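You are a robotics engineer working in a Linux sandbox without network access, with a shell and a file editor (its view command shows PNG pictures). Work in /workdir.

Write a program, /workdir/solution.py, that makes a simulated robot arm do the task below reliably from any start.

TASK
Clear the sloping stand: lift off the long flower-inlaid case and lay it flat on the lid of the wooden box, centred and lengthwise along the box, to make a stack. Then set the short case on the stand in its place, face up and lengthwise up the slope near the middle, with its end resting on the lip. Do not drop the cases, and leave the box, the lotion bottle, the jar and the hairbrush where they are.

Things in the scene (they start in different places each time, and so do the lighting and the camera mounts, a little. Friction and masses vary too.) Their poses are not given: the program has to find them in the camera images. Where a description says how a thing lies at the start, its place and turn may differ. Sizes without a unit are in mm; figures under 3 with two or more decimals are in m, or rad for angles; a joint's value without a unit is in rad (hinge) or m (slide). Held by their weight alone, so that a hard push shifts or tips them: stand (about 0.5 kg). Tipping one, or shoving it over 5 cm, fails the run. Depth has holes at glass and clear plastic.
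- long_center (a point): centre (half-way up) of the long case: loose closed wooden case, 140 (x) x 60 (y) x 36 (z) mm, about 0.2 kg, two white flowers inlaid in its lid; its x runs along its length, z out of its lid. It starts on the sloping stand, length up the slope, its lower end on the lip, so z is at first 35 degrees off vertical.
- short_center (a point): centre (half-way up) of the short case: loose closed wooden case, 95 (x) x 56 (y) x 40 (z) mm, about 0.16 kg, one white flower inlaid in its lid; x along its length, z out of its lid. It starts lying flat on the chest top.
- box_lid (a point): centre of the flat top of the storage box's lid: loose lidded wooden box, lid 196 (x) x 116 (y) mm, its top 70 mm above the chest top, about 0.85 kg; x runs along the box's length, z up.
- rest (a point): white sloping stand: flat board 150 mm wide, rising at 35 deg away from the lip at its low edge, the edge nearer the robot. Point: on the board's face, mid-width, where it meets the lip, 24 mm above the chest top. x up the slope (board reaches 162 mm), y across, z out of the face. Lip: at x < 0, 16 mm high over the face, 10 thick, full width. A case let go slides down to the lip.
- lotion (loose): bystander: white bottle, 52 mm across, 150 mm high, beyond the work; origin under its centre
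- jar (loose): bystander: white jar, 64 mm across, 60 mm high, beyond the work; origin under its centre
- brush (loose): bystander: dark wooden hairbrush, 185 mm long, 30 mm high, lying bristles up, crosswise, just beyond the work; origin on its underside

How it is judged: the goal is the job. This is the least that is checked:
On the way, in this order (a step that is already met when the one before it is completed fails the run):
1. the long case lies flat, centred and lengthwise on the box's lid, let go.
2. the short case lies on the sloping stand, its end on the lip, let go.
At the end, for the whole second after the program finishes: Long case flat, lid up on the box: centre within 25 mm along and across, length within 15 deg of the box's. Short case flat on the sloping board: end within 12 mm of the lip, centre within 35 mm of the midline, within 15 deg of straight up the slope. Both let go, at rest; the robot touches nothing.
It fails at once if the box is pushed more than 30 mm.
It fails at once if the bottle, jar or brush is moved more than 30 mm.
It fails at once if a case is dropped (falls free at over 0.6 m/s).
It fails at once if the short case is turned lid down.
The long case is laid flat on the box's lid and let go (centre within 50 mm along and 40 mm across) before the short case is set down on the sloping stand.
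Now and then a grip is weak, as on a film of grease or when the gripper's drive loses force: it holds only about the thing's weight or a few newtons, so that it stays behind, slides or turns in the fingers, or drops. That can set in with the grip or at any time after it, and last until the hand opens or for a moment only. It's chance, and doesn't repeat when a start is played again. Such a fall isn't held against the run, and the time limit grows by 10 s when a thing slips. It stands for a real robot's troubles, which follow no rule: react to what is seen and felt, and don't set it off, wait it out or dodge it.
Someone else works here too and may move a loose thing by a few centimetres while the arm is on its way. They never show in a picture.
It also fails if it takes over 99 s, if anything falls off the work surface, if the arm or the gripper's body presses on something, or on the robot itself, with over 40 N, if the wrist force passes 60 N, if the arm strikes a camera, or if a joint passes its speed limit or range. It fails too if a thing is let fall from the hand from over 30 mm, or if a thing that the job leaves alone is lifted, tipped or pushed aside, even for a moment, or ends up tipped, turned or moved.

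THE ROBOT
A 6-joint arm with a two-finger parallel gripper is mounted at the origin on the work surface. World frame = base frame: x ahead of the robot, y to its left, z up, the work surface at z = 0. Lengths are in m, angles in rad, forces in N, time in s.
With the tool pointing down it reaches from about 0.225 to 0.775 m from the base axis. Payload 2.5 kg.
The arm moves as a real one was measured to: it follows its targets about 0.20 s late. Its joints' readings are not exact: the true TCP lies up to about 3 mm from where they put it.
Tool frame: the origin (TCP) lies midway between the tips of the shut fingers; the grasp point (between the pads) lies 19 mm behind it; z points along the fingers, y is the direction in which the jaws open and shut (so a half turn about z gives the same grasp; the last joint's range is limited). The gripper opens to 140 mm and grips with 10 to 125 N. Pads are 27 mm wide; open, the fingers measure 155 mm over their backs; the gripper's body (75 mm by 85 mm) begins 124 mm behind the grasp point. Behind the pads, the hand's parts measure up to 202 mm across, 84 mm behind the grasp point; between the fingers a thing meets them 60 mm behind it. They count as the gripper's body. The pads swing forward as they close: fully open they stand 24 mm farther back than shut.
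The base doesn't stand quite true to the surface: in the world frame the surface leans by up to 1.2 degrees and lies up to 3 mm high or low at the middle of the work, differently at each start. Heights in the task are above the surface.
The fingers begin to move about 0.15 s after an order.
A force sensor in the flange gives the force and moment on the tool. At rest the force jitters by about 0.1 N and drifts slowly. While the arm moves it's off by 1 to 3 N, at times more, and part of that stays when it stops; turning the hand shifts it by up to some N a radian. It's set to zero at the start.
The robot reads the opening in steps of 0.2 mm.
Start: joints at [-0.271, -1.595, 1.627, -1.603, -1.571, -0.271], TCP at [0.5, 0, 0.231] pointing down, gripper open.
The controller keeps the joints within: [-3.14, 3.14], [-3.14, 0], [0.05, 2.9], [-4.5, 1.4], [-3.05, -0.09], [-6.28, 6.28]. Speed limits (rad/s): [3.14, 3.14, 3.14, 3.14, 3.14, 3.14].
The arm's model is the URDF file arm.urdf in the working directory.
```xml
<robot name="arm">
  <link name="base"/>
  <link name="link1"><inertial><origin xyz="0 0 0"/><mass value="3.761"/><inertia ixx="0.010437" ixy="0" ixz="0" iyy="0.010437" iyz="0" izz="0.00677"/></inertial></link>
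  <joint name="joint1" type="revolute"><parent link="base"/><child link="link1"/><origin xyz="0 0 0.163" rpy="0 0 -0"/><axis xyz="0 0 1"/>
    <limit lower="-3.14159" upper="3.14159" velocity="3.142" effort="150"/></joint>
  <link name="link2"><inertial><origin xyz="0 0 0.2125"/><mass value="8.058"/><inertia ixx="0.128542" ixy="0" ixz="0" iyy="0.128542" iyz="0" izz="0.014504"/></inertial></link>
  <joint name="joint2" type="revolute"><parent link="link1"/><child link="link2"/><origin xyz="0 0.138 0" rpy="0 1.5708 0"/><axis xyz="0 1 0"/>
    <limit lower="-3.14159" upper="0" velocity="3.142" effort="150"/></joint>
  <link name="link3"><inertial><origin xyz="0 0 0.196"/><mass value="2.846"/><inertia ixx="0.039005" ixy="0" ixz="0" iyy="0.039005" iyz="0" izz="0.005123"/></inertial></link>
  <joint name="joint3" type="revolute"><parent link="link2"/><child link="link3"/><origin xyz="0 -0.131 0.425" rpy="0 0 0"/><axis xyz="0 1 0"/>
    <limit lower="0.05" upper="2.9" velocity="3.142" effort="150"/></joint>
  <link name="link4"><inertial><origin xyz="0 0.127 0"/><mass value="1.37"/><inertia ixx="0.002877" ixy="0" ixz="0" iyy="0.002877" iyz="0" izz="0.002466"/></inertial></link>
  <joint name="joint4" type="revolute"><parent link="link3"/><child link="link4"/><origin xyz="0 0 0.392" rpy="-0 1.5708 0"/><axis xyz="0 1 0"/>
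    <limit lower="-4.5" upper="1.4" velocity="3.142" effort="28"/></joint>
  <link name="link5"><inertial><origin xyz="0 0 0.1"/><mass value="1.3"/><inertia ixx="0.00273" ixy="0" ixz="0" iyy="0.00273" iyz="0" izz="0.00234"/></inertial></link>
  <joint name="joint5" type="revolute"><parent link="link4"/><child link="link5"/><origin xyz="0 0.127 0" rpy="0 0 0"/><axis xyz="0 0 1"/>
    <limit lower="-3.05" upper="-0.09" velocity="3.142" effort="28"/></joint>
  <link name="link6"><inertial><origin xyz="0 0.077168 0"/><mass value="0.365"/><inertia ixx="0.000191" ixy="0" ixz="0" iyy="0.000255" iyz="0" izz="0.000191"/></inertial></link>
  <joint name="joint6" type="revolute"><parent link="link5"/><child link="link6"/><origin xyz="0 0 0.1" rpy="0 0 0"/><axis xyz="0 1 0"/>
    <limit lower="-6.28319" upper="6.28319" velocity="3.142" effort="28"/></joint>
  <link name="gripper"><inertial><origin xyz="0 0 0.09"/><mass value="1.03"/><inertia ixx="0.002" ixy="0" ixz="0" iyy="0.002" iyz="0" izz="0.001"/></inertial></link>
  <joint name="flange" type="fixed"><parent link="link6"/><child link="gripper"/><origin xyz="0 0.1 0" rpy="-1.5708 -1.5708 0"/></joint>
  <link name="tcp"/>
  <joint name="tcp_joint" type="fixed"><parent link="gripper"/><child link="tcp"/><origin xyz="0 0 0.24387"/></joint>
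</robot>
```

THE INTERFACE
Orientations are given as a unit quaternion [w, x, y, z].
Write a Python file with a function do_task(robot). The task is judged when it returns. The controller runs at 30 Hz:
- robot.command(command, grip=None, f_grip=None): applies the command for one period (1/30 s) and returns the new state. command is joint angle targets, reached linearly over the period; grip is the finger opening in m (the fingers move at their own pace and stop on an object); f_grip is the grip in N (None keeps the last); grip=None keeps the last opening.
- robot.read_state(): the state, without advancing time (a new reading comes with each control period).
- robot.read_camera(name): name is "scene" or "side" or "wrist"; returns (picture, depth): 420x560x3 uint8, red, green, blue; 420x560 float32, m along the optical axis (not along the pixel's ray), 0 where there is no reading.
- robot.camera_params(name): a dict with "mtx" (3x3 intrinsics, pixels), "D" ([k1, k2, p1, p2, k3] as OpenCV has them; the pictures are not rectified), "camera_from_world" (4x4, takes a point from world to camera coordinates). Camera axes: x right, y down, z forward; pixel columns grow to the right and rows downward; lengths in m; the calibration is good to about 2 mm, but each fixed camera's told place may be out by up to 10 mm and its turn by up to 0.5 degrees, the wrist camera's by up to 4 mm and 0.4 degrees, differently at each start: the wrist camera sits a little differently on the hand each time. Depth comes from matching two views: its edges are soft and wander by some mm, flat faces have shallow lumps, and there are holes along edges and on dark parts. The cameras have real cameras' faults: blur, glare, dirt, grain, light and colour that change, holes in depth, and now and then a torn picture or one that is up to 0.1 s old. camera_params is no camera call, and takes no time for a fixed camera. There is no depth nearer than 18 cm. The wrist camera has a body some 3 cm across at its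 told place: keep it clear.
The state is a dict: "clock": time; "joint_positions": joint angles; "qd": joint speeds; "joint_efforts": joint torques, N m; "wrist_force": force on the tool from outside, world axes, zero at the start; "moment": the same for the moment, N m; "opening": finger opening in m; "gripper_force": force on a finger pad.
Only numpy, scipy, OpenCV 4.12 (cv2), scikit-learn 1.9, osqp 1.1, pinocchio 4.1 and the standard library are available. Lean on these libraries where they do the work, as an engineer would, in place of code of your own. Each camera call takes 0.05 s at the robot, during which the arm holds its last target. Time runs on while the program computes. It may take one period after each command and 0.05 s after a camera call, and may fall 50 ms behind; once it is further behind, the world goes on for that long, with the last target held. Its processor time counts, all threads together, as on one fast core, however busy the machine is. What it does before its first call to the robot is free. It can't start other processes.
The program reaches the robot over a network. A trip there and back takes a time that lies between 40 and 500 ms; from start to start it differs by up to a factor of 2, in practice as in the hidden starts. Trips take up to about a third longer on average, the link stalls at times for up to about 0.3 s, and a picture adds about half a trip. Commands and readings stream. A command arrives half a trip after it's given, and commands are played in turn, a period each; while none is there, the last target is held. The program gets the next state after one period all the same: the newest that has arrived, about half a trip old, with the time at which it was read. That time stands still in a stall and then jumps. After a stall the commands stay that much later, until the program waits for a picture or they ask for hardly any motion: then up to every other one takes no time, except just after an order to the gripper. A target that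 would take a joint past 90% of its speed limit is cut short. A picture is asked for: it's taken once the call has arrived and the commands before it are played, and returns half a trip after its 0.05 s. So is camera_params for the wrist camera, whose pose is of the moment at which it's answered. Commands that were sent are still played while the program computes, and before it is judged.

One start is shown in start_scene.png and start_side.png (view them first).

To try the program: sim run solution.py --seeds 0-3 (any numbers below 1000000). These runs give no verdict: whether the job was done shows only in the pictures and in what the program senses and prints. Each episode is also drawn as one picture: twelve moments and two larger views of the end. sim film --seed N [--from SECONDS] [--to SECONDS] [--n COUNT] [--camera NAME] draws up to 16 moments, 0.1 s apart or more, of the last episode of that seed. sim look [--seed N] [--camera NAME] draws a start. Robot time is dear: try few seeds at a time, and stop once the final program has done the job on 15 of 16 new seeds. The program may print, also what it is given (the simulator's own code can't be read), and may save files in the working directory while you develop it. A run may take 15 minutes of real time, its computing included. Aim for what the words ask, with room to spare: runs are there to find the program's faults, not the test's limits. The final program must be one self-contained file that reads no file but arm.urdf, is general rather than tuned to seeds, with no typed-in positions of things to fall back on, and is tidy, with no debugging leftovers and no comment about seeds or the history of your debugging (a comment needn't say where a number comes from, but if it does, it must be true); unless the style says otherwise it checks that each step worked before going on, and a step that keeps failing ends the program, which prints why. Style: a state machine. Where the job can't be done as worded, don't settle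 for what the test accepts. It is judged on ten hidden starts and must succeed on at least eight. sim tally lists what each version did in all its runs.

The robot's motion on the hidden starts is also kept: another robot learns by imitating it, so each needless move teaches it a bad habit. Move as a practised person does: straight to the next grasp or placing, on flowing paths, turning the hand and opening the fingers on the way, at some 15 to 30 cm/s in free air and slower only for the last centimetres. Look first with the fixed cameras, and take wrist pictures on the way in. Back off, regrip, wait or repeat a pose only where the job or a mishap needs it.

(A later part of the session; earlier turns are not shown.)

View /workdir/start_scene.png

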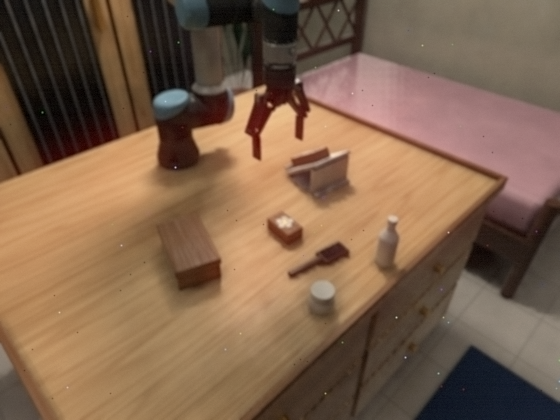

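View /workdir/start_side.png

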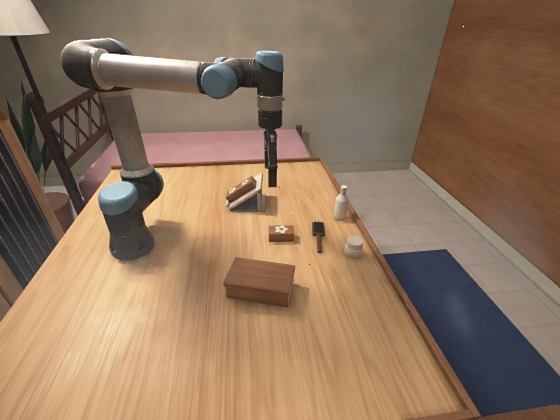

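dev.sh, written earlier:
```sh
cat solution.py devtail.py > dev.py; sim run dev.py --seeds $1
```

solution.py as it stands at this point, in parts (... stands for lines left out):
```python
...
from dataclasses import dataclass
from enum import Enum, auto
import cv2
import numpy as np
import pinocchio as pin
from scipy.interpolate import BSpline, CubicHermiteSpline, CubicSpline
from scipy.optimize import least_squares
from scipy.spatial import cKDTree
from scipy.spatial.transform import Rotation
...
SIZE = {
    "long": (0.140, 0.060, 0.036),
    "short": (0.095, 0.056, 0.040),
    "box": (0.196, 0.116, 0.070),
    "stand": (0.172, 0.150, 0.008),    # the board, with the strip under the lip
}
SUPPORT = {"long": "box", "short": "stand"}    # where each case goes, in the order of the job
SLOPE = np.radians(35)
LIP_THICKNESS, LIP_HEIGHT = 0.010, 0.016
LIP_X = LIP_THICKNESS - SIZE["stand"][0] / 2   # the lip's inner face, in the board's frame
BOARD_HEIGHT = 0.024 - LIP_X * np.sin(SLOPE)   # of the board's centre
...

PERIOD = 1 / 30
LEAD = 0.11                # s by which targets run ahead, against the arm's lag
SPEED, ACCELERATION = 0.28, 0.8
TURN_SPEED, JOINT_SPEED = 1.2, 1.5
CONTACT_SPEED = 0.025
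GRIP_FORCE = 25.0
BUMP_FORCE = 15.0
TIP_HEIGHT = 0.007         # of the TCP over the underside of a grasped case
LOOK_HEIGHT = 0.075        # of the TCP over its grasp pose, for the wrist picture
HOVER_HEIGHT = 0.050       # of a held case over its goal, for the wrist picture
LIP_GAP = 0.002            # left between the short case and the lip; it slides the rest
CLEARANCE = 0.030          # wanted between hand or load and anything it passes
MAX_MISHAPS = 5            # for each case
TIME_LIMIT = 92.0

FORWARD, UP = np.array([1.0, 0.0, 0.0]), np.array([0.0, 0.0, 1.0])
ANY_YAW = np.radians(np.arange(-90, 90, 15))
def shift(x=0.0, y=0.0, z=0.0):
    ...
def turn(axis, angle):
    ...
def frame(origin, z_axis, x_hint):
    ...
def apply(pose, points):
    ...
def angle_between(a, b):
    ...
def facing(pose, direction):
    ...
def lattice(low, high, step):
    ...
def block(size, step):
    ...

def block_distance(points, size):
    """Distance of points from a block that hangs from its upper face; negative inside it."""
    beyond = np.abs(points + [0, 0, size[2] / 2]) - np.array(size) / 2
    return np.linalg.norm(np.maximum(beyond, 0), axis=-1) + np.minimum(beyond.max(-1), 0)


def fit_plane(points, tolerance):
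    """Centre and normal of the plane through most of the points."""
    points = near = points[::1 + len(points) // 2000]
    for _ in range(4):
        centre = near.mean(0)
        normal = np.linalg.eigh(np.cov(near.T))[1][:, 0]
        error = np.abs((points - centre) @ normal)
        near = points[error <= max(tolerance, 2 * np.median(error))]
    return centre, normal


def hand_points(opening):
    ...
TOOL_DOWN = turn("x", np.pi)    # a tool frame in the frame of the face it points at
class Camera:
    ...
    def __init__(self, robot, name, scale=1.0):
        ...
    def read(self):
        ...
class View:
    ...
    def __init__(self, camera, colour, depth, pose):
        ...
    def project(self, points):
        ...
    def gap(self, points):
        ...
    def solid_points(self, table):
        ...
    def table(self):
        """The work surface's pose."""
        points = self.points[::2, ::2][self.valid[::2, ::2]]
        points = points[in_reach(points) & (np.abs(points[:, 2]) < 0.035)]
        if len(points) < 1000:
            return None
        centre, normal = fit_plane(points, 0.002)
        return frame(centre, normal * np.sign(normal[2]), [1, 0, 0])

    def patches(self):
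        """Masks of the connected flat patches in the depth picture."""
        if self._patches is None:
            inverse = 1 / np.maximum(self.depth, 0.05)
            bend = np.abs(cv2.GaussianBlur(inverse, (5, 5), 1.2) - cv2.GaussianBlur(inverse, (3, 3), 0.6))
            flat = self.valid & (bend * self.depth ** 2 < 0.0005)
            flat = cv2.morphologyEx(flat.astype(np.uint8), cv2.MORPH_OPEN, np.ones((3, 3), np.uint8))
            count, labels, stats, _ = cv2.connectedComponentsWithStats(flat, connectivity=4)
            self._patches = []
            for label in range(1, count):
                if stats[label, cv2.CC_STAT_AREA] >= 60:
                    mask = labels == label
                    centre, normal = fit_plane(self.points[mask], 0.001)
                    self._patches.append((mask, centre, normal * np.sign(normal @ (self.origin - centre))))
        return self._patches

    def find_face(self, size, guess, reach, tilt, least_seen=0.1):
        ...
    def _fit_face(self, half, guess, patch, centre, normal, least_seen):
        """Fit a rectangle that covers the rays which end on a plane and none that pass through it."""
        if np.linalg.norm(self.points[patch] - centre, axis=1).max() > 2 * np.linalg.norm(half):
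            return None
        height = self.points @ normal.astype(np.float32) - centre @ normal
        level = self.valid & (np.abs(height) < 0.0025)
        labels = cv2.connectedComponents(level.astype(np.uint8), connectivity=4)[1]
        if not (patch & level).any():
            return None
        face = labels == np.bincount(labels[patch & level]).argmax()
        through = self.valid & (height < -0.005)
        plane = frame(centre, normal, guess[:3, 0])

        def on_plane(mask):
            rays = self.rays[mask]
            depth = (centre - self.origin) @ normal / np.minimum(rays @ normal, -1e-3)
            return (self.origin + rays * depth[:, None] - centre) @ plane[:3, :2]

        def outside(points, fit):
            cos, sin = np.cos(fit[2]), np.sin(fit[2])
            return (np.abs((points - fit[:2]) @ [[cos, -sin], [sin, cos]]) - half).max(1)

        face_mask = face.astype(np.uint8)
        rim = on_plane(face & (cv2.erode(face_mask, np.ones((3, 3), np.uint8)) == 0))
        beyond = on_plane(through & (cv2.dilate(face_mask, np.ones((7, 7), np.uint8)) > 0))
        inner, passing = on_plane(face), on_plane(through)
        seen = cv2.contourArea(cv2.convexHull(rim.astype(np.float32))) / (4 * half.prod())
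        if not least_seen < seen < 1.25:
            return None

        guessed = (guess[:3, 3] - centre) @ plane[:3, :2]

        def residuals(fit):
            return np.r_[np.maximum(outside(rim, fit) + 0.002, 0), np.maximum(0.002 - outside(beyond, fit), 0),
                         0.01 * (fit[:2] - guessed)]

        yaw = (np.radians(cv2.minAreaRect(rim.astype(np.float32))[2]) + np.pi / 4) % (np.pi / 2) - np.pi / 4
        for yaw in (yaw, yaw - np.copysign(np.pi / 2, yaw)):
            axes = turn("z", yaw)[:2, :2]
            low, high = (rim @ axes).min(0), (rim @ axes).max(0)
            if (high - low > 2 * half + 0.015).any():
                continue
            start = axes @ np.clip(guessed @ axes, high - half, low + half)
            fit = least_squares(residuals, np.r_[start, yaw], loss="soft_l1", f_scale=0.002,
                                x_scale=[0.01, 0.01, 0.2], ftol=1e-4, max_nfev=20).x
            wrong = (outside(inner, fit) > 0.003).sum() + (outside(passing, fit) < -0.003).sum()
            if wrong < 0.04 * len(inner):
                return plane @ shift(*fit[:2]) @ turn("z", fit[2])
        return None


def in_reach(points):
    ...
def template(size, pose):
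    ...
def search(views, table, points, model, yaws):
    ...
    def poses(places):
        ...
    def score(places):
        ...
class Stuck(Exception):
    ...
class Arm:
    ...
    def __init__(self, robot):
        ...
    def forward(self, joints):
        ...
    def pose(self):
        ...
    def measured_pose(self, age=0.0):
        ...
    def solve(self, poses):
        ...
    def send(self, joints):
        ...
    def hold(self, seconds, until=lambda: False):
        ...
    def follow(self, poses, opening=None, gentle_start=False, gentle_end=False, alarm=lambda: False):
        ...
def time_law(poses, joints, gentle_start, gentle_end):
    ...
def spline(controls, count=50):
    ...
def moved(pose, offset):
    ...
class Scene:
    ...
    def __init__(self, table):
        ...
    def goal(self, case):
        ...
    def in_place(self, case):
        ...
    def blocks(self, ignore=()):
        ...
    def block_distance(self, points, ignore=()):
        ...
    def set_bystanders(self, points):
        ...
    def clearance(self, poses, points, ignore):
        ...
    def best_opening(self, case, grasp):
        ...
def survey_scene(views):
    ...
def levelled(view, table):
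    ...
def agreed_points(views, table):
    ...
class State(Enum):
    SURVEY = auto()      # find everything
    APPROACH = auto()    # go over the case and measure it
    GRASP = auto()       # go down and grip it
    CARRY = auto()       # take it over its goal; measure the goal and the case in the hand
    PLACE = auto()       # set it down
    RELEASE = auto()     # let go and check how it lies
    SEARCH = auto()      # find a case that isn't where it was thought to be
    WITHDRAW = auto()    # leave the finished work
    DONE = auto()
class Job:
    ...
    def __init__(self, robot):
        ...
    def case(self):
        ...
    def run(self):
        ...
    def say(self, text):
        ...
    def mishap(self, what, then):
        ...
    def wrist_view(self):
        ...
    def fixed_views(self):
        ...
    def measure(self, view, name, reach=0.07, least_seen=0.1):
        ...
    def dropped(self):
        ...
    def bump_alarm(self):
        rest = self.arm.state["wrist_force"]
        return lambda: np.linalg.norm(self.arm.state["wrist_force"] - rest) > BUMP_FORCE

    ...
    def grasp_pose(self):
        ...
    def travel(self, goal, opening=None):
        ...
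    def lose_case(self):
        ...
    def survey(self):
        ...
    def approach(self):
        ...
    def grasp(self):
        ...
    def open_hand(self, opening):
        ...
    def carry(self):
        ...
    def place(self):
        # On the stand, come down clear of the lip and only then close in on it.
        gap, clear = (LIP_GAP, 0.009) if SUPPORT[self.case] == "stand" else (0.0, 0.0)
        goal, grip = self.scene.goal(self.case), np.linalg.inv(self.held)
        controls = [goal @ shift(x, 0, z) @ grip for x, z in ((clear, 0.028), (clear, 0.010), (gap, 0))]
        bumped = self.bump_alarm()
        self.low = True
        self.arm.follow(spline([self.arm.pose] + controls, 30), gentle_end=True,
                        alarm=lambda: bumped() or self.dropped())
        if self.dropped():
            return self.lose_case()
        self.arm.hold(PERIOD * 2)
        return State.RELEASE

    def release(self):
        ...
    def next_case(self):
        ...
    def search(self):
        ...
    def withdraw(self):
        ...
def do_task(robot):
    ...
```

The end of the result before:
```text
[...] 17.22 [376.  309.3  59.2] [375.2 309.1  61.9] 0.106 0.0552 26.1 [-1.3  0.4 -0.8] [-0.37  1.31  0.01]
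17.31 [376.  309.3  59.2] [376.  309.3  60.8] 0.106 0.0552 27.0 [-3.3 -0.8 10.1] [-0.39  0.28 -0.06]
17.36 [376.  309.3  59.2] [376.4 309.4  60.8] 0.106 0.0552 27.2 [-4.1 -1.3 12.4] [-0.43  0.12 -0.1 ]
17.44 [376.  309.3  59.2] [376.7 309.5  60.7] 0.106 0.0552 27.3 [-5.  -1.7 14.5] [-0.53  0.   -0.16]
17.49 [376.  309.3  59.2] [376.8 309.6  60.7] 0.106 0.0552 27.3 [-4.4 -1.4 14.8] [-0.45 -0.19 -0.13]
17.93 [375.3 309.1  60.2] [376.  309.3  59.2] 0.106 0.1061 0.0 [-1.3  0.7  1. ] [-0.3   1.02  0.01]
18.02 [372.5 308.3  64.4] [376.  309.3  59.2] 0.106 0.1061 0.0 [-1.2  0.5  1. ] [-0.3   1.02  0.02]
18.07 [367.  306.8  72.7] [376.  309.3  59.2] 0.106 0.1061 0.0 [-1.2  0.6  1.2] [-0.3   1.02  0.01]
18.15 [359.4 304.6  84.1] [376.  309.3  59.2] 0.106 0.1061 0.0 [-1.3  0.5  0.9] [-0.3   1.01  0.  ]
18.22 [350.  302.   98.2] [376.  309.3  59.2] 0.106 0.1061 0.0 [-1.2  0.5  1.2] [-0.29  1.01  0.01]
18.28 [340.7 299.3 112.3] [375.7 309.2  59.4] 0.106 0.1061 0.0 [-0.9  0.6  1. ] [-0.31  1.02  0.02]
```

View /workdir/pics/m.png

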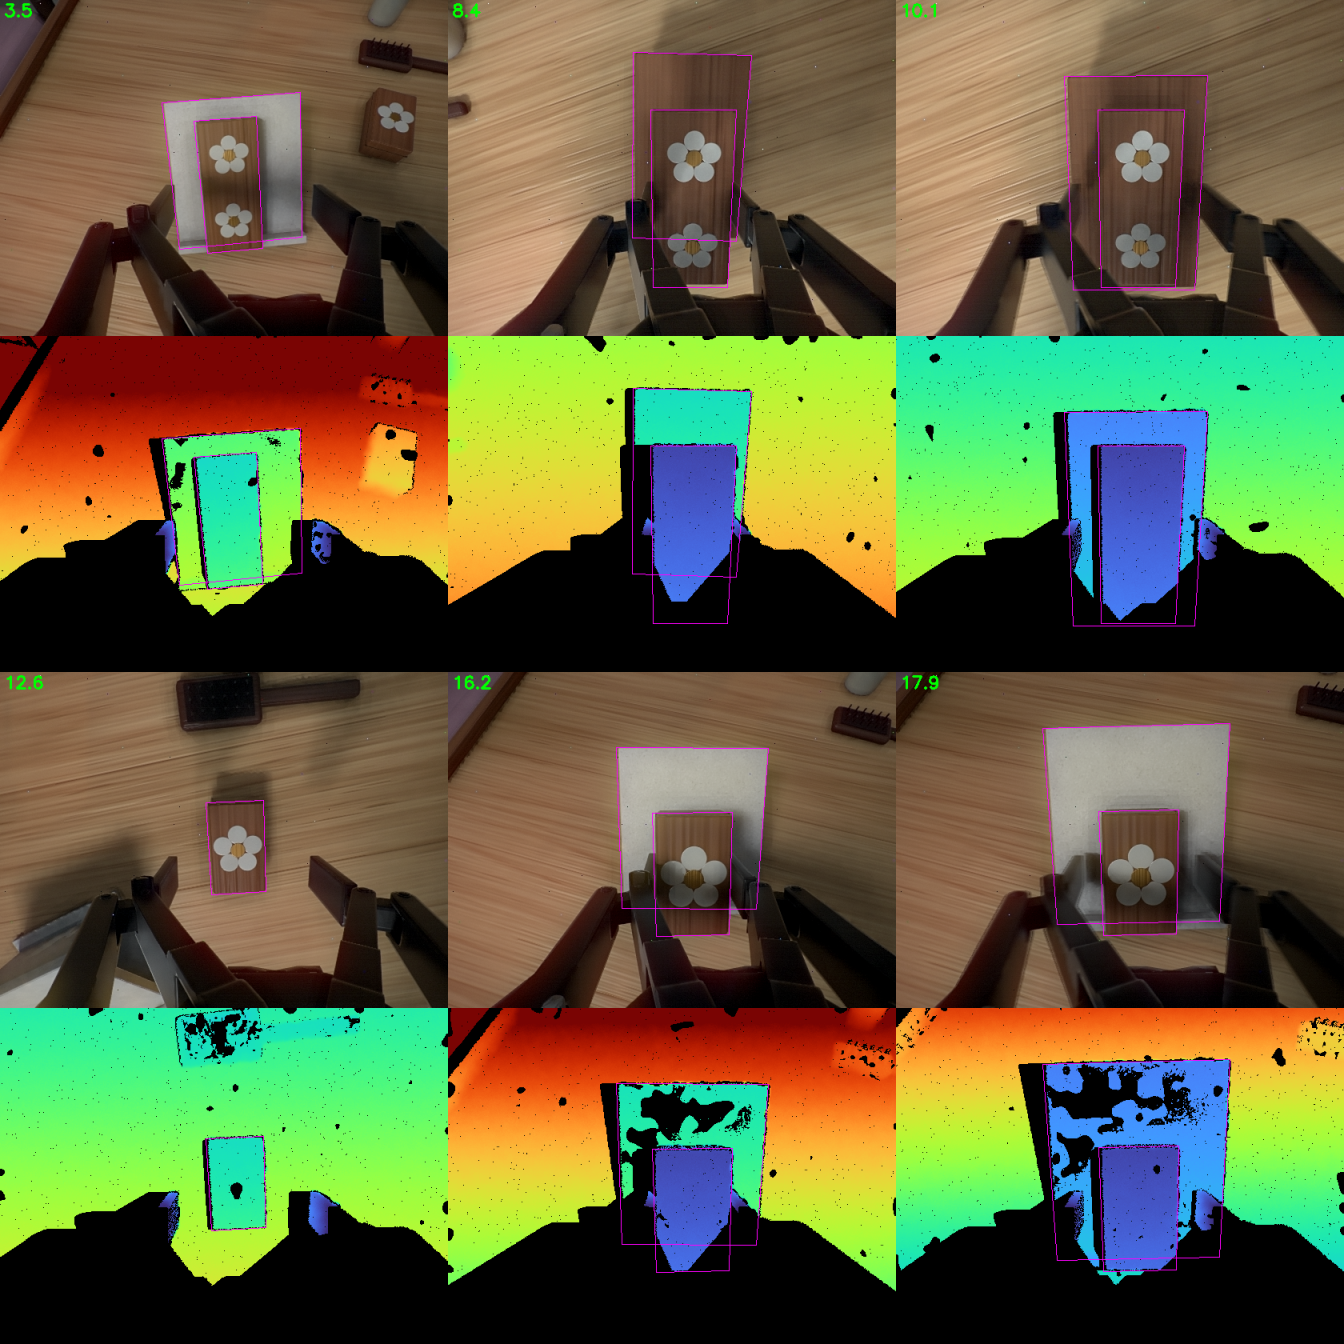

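```bash
cd /workdir; cat > ed.py <<'E'
def edit(*pairs):
    s=open('solution.py').read()
    for a,b in zip(pairs[::2],pairs[1::2]):
        assert s.count(a)==1,(s.count(a),a)
        s=s.replace(a,b)
    open('solution.py','w').write(s)
E
python3 - <<'E'
from ed import edit
edit('''        height = self.points @ normal.astype(np.float32) - centre @ normal
        level = self.valid & (np.abs(height) < 0.0025)
        labels = cv2.connectedComponents(level.astype(np.uint8), connectivity=4)[1]
        if not (patch & level).any():
            return None
        face = labels == np.bincount(labels[patch & level]).argmax()
        through''','''        for _ in range(2):
            height = self.points @ normal.astype(np.float32) - np.float32(centre @ normal)
            level = self.valid & (np.abs(height) < 0.0025)
            if (patch & level).sum() < 30:
                return None
            # Glare leaves holes in a face: join its pieces across them.
            joined = level | (~self.valid & (cv2.dilate(level.astype(np.uint8), np.ones((5, 5), np.uint8)) > 0))
            labels = cv2.connectedComponents(joined.astype(np.uint8), connectivity=4)[1]
            face = level & (labels == np.bincount(labels[patch & level]).argmax())
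            centre, normal = fit_plane(self.points[face], 0.001, self.origin)
        through''',
'''def fit_plane(points, tolerance):
    """Centre and normal of the plane through most of the points."""''','''def fit_plane(points, tolerance, viewpoint):
    """Centre and normal, towards `viewpoint`, of the plane through most of the points."""''',
'''    return centre, normal

''','''    return centre, normal * np.sign(normal @ (viewpoint - centre))

''',
'''        centre, normal = fit_plane(points, 0.002)
        return frame(centre, normal * np.sign(normal[2]), [1, 0, 0])''','''        return frame(*fit_plane(points, 0.002, self.origin), FORWARD)''',
'''                    centre, normal = fit_plane(self.points[mask], 0.001)
                    self._patches.append((mask, centre, normal * np.sign(normal @ (self.origin - centre))))''','''                    self._patches.append((mask, *fit_plane(self.points[mask], 0.001, self.origin)))''',
'np.ones((7, 7), np.uint8)','np.ones((11, 11), np.uint8)',
'''        rest = self.arm.state["wrist_force"]
        return lambda: np.linalg.norm(self.arm.state["wrist_force"] - rest) > BUMP_FORCE''',
'''        force = lambda: np.linalg.norm(self.arm.state["wrist_force"])
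        limit = max(BUMP_FORCE, force() + 8)
        return lambda: force() > limit''',
'BUMP_FORCE = 15.0','BUMP_FORCE = 18.0',
'(gap, 0))]','(gap, SET_GAP))]',
'LIP_GAP = 0.002 ','SET_GAP = 0.0008           # left under a case, so that it isn\'t pressed down\nLIP_GAP = 0.002 ',
)
E
sh dev.sh 2-9 | grep -v -E "s  (SURVEY|WITHDRAW)|drawn|printed:"
```

```text
seed 2: ran (17.12 s, 0.1 s of it while the program computed)
  peaks (forces smoothed over 0.04 s; joint_speed as a share of its limit): {'wrist_N': 4.81, 'joint_speed': 0.4}; upsets: ['short_case was moved 19 mm at 4.6 s']
      0.8 s  APPROACH
            face (0.14, 0.06, 0.036) [-9.4 -6.5 -0.5] [-0.7 -0.2 -0. ]
            face (0.172, 0.15, 0.008) [-11.6  -9.   -0.4] [-0.5 -0.2 -0.5]
      2.5 s  GRASP
      3.8 s  CARRY
            face (0.14, 0.06, 0.036) [-1.7  0.1  0.2] [0.2 0.4 0.6]
            face (0.196, 0.116, 0.07) [-7.7  7.5  0.3] [ 0.1  0.2 -1.4]
      6.6 s  PLACE
      7.6 s  RELEASE
            face (0.196, 0.116, 0.07) [ 0.9 -1.   0.2] [-0.  -0.2 -0.3]
            face (0.14, 0.06, 0.036) [-0.4  0.7 -0.7] [-0.1 -0.2 -1. ]
      8.1 s  the long case lies in its place: -1 mm along, 2 mm across, -1 deg
      8.1 s  APPROACH
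            face (0.095, 0.056, 0.04) [14.2 -9.  -2.6] [0.2 0.  4.9]
     10.2 s  GRASP
     11.6 s  CARRY
            face (0.095, 0.056, 0.04) [1.6 0.7 0.4] [-0.4  0.2  0.1]
            face (0.172, 0.15, 0.008) [-0.2  0.2  0.9] [ 0.1  0.2 -0.3]
     13.4 s  PLACE
     14.3 s  RELEASE
            face (0.172, 0.15, 0.008) [-0.7  1.4 -0.2] [-0.   0.1  0.5]
            face (0.095, 0.056, 0.04) [-0.1  1.  -1.1] [-0.1  0.1  0.4]
     14.9 s  the short case lies in its place: 3 mm along, -0 mm across, -0 deg
    Both cases are in their places.
    tag 27921
seed 3: ran (20.71 s, 0.14 s of it while the program computed)
  peaks (forces smoothed over 0.04 s; joint_speed as a share of its limit): {'wrist_N': 15.27, 'joint_speed': 0.4}; upsets: ['short_case was moved 25 mm at 2.0 s']
      1.2 s  APPROACH
            face (0.14, 0.06, 0.036) [-14.3  14.3   8.1] [ 0.3 -0.5  1.1]
            face (0.172, 0.15, 0.008) [-15.6  18.6   7.9] [ 0.4 -0.5  1.3]
      3.7 s  GRASP
      5.1 s  CARRY
            face (0.14, 0.06, 0.036) [0.6 1.2 0.4] [-0.1  0.6 -0. ]
            face (0.196, 0.116, 0.07) [-7.7  3.1  0.5] [0.  0.5 0.2]
      8.6 s  PLACE
      9.5 s  RELEASE
            face (0.196, 0.116, 0.07) [-0.   1.1  0.5] [ 0.1 -0.3  0.2]
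            face (0.14, 0.06, 0.036) [ 0.1  0.1 -0.3] [-0.1 -0.3 -0.1]
     10.2 s  the long case lies in its place: 0 mm along, -1 mm across, -0 deg
     10.2 s  APPROACH
            face (0.095, 0.056, 0.04) [-1.9 28.8  0.6] [ 0.2  0.1 -3.1]
     12.3 s  GRASP
     13.8 s  CARRY
            face (0.095, 0.056, 0.04) [0.6 1.1 1. ] [-0.5  0.3  0.9]
            face (0.172, 0.15, 0.008) [ 0.8 -1.8 -0.1] [ 0.   0.4 -0.4]
     16.8 s  PLACE
     17.7 s  RELEASE
            face (0.172, 0.15, 0.008) [ 0.8 -0.8  0.7] [-0.2  0.1  0.1]
            face (0.095, 0.056, 0.04) [0.4 0.7 0.4] [-0.4  0.3  0.4]
     18.4 s  the short case lies in its place: 2 mm along, 1 mm across, 0 deg
    Both cases are in their places.
    tag 51382
seed 4: ran (24.05 s, 0.09 s of it while the program computed)
  peaks (forces smoothed over 0.04 s; joint_speed as a share of its limit): {'wrist_N': 7.18, 'joint_speed': 0.3}
      0.9 s  APPROACH
            face (0.14, 0.06, 0.036) [ 4.1  9.1 -2. ] [ 1.3 -0.   2.2]
            face (0.172, 0.15, 0.008) [ 4.3 -6.  -2.7] [ 1.3 -0.   2. ]
      3.0 s  GRASP
      4.4 s  CARRY
            face (0.14, 0.06, 0.036) [-0.7  0.8  0.9] [-0.1  0.2  0.5]
            face (0.196, 0.116, 0.07) [6.2 6.2 1.3] [ 0.1  0.2 -1. ]
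      7.7 s  PLACE
      8.8 s  RELEASE
            face (0.196, 0.116, 0.07) [ 2.  -2.9  1.2] [-0.  -0.1 -0.1]
            face (0.14, 0.06, 0.036) [0.  0.2 0.5] [-0.2 -0.2  0.2]
      9.4 s  the long case lies in its place: -2 mm along, 3 mm across, 0 deg
      9.4 s  APPROACH
            face (0.095, 0.056, 0.04) [2.  1.4 0.2] [-0.1  0.   3.1]
     11.4 s  GRASP
     12.7 s  CARRY
     13.6 s  the short case slipped out of the hand
     13.6 s  SEARCH
            face (0.095, 0.056, 0.04) [ -0.6  -7.7 -18.8] [-0.5  0.8 10.3]
     15.1 s  APPROACH
            face (0.095, 0.056, 0.04) [ 2.3 -2.5 -0.7] [0.2 0.1 0. ]
     16.5 s  GRASP
     17.8 s  CARRY
            face (0.095, 0.056, 0.04) [0.3 0.8 1.4] [-0.1  0.5  0.7]
            face (0.172, 0.15, 0.008) [-0.7 -0.2  0.7] [ 0.  0. -0.]
     20.2 s  PLACE
     21.2 s  RELEASE
            face (0.172, 0.15, 0.008) [0.4 1.2 0.4] [0.1 0.2 1. ]
            face (0.095, 0.056, 0.04) [-0.3  0.9  0.2] [-0.1  0.2  0.9]
     21.8 s  the short case lies in its place: 1 mm along, 0 mm across, -0 deg
    Both cases are in their places.
    tag 67555
seed 5: ran (20.79 s, 0.07 s of it while the program computed)
  peaks (forces smoothed over 0.04 s; joint_speed as a share of its limit): {'wrist_N': 19.56, 'joint_speed': 0.47}
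      1.3 s  APPROACH
            face (0.14, 0.06, 0.036) [2.6 9.8 1.9] [-1.  -0.4 -1.4]
            face (0.172, 0.15, 0.008) [1.7 3.  1.8] [-1.  -0.3 -1.2]
      3.7 s  GRASP
      5.2 s  CARRY
            face (0.14, 0.06, 0.036) [-0.1 -0.5  0.1] [-0.1  0.3  1.4]
            face (0.196, 0.116, 0.07) [ 1.8 -2.5 -1.3] [-0.1  0.4 -0.6]
      8.8 s  PLACE
      9.8 s  RELEASE
            face (0.196, 0.116, 0.07) [-2.7  3.   1.4] [ 0.1 -0.2  0. ]
            face (0.14, 0.06, 0.036) [-0.   1.   0.6] [-0.1 -0.2 -0.9]
     10.5 s  the long case lies in its place: 3 mm along, -2 mm across, -1 deg
     10.5 s  APPROACH
            face (0.095, 0.056, 0.04) [ 2.7  9.7 -1.3] [ 0.   0.1 -4.8]
     13.1 s  GRASP
     14.5 s  CARRY
            face (0.095, 0.056, 0.04) [-1.1 -0.5  2. ] [-0.   0.8  1.2]
            face (0.172, 0.15, 0.008) [-0.7  0.5 -1.1] [-0.1 -0.  -0.4]
     16.8 s  PLACE
     17.8 s  RELEASE
            face (0.172, 0.15, 0.008) [ 1.5 -0.9  1.4] [-0.1  0.2 -0. ]
            face (0.095, 0.056, 0.04) [1.1 1.8 1. ] [-0.1  0.5  0.4]
     18.5 s  the short case lies in its place: 1 mm along, 3 mm across, 0 deg
    Both cases are in their places.
    tag 59503
seed 6: ran (19.18 s, 0.08 s of it while the program computed)
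  peaks (forces smoothed over 0.04 s; joint_speed as a share of its limit): {'wrist_N': 5.68, 'joint_speed': 0.42}
      1.5 s  APPROACH
            face (0.14, 0.06, 0.036) [-8.6 -3.4  3.8] [-2.9 -0.2 -3.9]
            face (0.172, 0.15, 0.008) [-8.9 12.3  2.7] [-2.9 -0.2 -3.5]
      3.5 s  GRASP
      5.0 s  CARRY
            face (0.14, 0.06, 0.036) [-0.9 -0.3  1.3] [-0.   0.5  0.2]
            face (0.196, 0.116, 0.07) [-3.6  2.6  0.1] [0.1 0.1 0.7]
      7.9 s  PLACE
      8.8 s  RELEASE
            face (0.196, 0.116, 0.07) [ 1.8 -0.9  0.6] [-0.  -0.1 -0.1]
            face (0.14, 0.06, 0.036) [-0.1  0.6  0. ] [-0.  -0.1  0.2]
      9.5 s  the long case lies in its place: -2 mm along, 2 mm across, 0 deg
      9.5 s  APPROACH
            face (0.095, 0.056, 0.04) [-2.1 -2.3 -1.3] [0.2 0.2 3. ]
     11.5 s  GRASP
     13.0 s  CARRY
            face (0.095, 0.056, 0.04) [ 1.1 -0.3  1.4] [-0.3  0.2  1.7]
            face (0.172, 0.15, 0.008) [0.2 2.5 1.5] [-0.2  0.4 -0.6]
     15.2 s  PLACE
     16.1 s  RELEASE
            face (0.172, 0.15, 0.008) [-0.2  0.1  0.1] [ 0.  -0.   0.4]
            face (0.095, 0.056, 0.04) [-0.7  1.2 -0.6] [-0.1 -0.   0.8]
     16.8 s  the short case lies in its place: 1 mm along, 1 mm across, 0 deg
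    Both cases are in their places.
    tag 49407
seed 7: ran (18.43 s, 0.07 s of it while the program computed)
  peaks (forces smoothed over 0.04 s; joint_speed as a share of its limit): {'wrist_N': 30.92, 'joint_speed': 0.4}
      0.8 s  APPROACH
            face (0.14, 0.06, 0.036) [-6.8  5.8 -3.4] [ 0.9 -1.8  1. ]
            face (0.172, 0.15, 0.008) [-7.9 14.3 -3.1] [ 1.  -1.9  1.3]
      2.5 s  GRASP
      3.9 s  CARRY
            face (0.14, 0.06, 0.036) [6.3 2.  0.8] [-0.1  2.   1.5]
            face (0.196, 0.116, 0.07) [-3.  -4.2 -1.3] [0.1 0.2 1. ]
      6.9 s  PLACE
      7.9 s  RELEASE
            face (0.196, 0.116, 0.07) [0.9 0.6 0.4] [ 0.  -0.1  0.1]
            face (0.14, 0.06, 0.036) [-0.1  0.7 -0.5] [-0.2 -0.1 -0.4]
      8.5 s  the long case lies in its place: -1 mm along, 0 mm across, -1 deg
      8.5 s  APPROACH
            face (0.095, 0.056, 0.04) [2.1 0.9 0. ] [-0.2  0.1 -2.9]
     10.8 s  GRASP
     12.2 s  CARRY
            face (0.095, 0.056, 0.04) [0.5 1.8 0.2] [0.1 0.3 1.2]
            face (0.172, 0.15, 0.008) [ 4.3 -7.6 -1.3] [-0.2  1.9  0.4]
     14.5 s  PLACE
     15.6 s  RELEASE
            face (0.172, 0.15, 0.008) [2.8 0.7 1.9] [-0.3  0.1 -0.3]
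            face (0.095, 0.056, 0.04) [2.7 1.1 1.3] [-0.2  0.2  0.3]
     16.2 s  the short case lies in its place: 2 mm along, 0 mm across, 1 deg
    Both cases are in their places.
    tag 71462
seed 8: ran (19.91 s, 0.08 s of it while the program computed)
  peaks (forces smoothed over 0.04 s; joint_speed as a share of its limit): {'wrist_N': 15.77, 'joint_speed': 0.42}; upsets: ['short_case was moved 16 mm at 11.6 s']
      0.8 s  APPROACH
            face (0.14, 0.06, 0.036) [-11.3   0.1   1. ] [-0.9 -0.3 -1.5]
            face (0.172, 0.15, 0.008) [-12.4   9.7   0.7] [-1.  -0.3 -0.6]
      3.2 s  GRASP
      4.5 s  CARRY
            face (0.14, 0.06, 0.036) [0.4 1.8 0.3] [-0.2  0.6  0.5]
            face (0.196, 0.116, 0.07) [-8.9  7.2  2.2] [0.1 0.1 0.9]
      8.1 s  PLACE
      9.1 s  RELEASE
            face (0.196, 0.116, 0.07) [0.2 0.2 0.2] [-0.  -0.2 -0.2]
            face (0.14, 0.06, 0.036) [ 0.2  0.7 -0.4] [-0.1 -0.1 -0.5]
      9.7 s  the long case lies in its place: 0 mm along, 0 mm across, -0 deg
      9.7 s  APPROACH
            face (0.095, 0.056, 0.04) [ 3.1 11.  -1.9] [-0.   0.1  1.3]
     12.3 s  GRASP
     13.6 s  CARRY
            face (0.095, 0.056, 0.04) [-1.6  1.7  1.7] [-0.2  0.5  1.4]
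            face (0.172, 0.15, 0.008) [ 0.7  4.2 -0.4] [-0.1  0.4 -1.1]
     16.1 s  PLACE
     17.1 s  RELEASE
            face (0.172, 0.15, 0.008) [0.9 0.1 1.3] [-0.1  0.1 -0. ]
            face (0.095, 0.056, 0.04) [0.5 0.9 0.6] [-0.1  0.1  0.7]
     17.6 s  the short case lies in its place: 2 mm along, 1 mm across, 1 deg
    Both cases are in their places.
    tag 42625
seed 9: ran (20.2 s, 0.07 s of it while the program computed)
  peaks (forces smoothed over 0.04 s; joint_speed as a share of its limit): {'wrist_N': 7.23, 'joint_speed': 0.31}; upsets: ['short_case was moved 22 mm at 6.2 s']
      1.1 s  APPROACH
            face (0.14, 0.06, 0.036) [-0.4 -3.1  1.1] [-5.7 -0.3 -7.8]
            face (0.172, 0.15, 0.008) [-1.3 -6.5  1. ] [-5.8 -0.2 -8. ]
      3.5 s  GRASP
      5.0 s  CARRY
            face (0.14, 0.06, 0.036) [-1.  -1.2  0.5] [-0.1  0.3  1. ]
            face (0.196, 0.116, 0.07) [-0.6  0.4 -1.4] [0.2 0.4 0.7]
      8.5 s  PLACE
      9.5 s  RELEASE
            face (0.196, 0.116, 0.07) [2.1 1.4 0.1] [-0.1 -0.4  0.4]
            face (0.14, 0.06, 0.036) [ 0.2  1.  -0.5] [-0.1 -0.3 -1.2]
     10.2 s  the long case lies in its place: -2 mm along, -0 mm across, -2 deg
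     10.2 s  APPROACH
            face (0.095, 0.056, 0.04) [-15.3  -2.7  -1.7] [ 0.3  0.  -3.9]
     12.6 s  GRASP
     14.1 s  CARRY
            face (0.095, 0.056, 0.04) [-1.1 -1.   1.5] [-0.4  0.4  1.2]
            face (0.172, 0.15, 0.008) [0.4 0.5 0.9] [-0.1 -0.  -0.2]
     16.2 s  PLACE
     17.2 s  RELEASE
            face (0.172, 0.15, 0.008) [-1.1 -1.3  0.2] [-0.   0.2  0. ]
            face (0.095, 0.056, 0.04) [-1.2  1.8 -0.4] [-0.   0.2  0.6]
     17.9 s  the short case lies in its place: 2 mm along, 3 mm across, 1 deg
    Both cases are in their places.
    tag 39927
8 run
```

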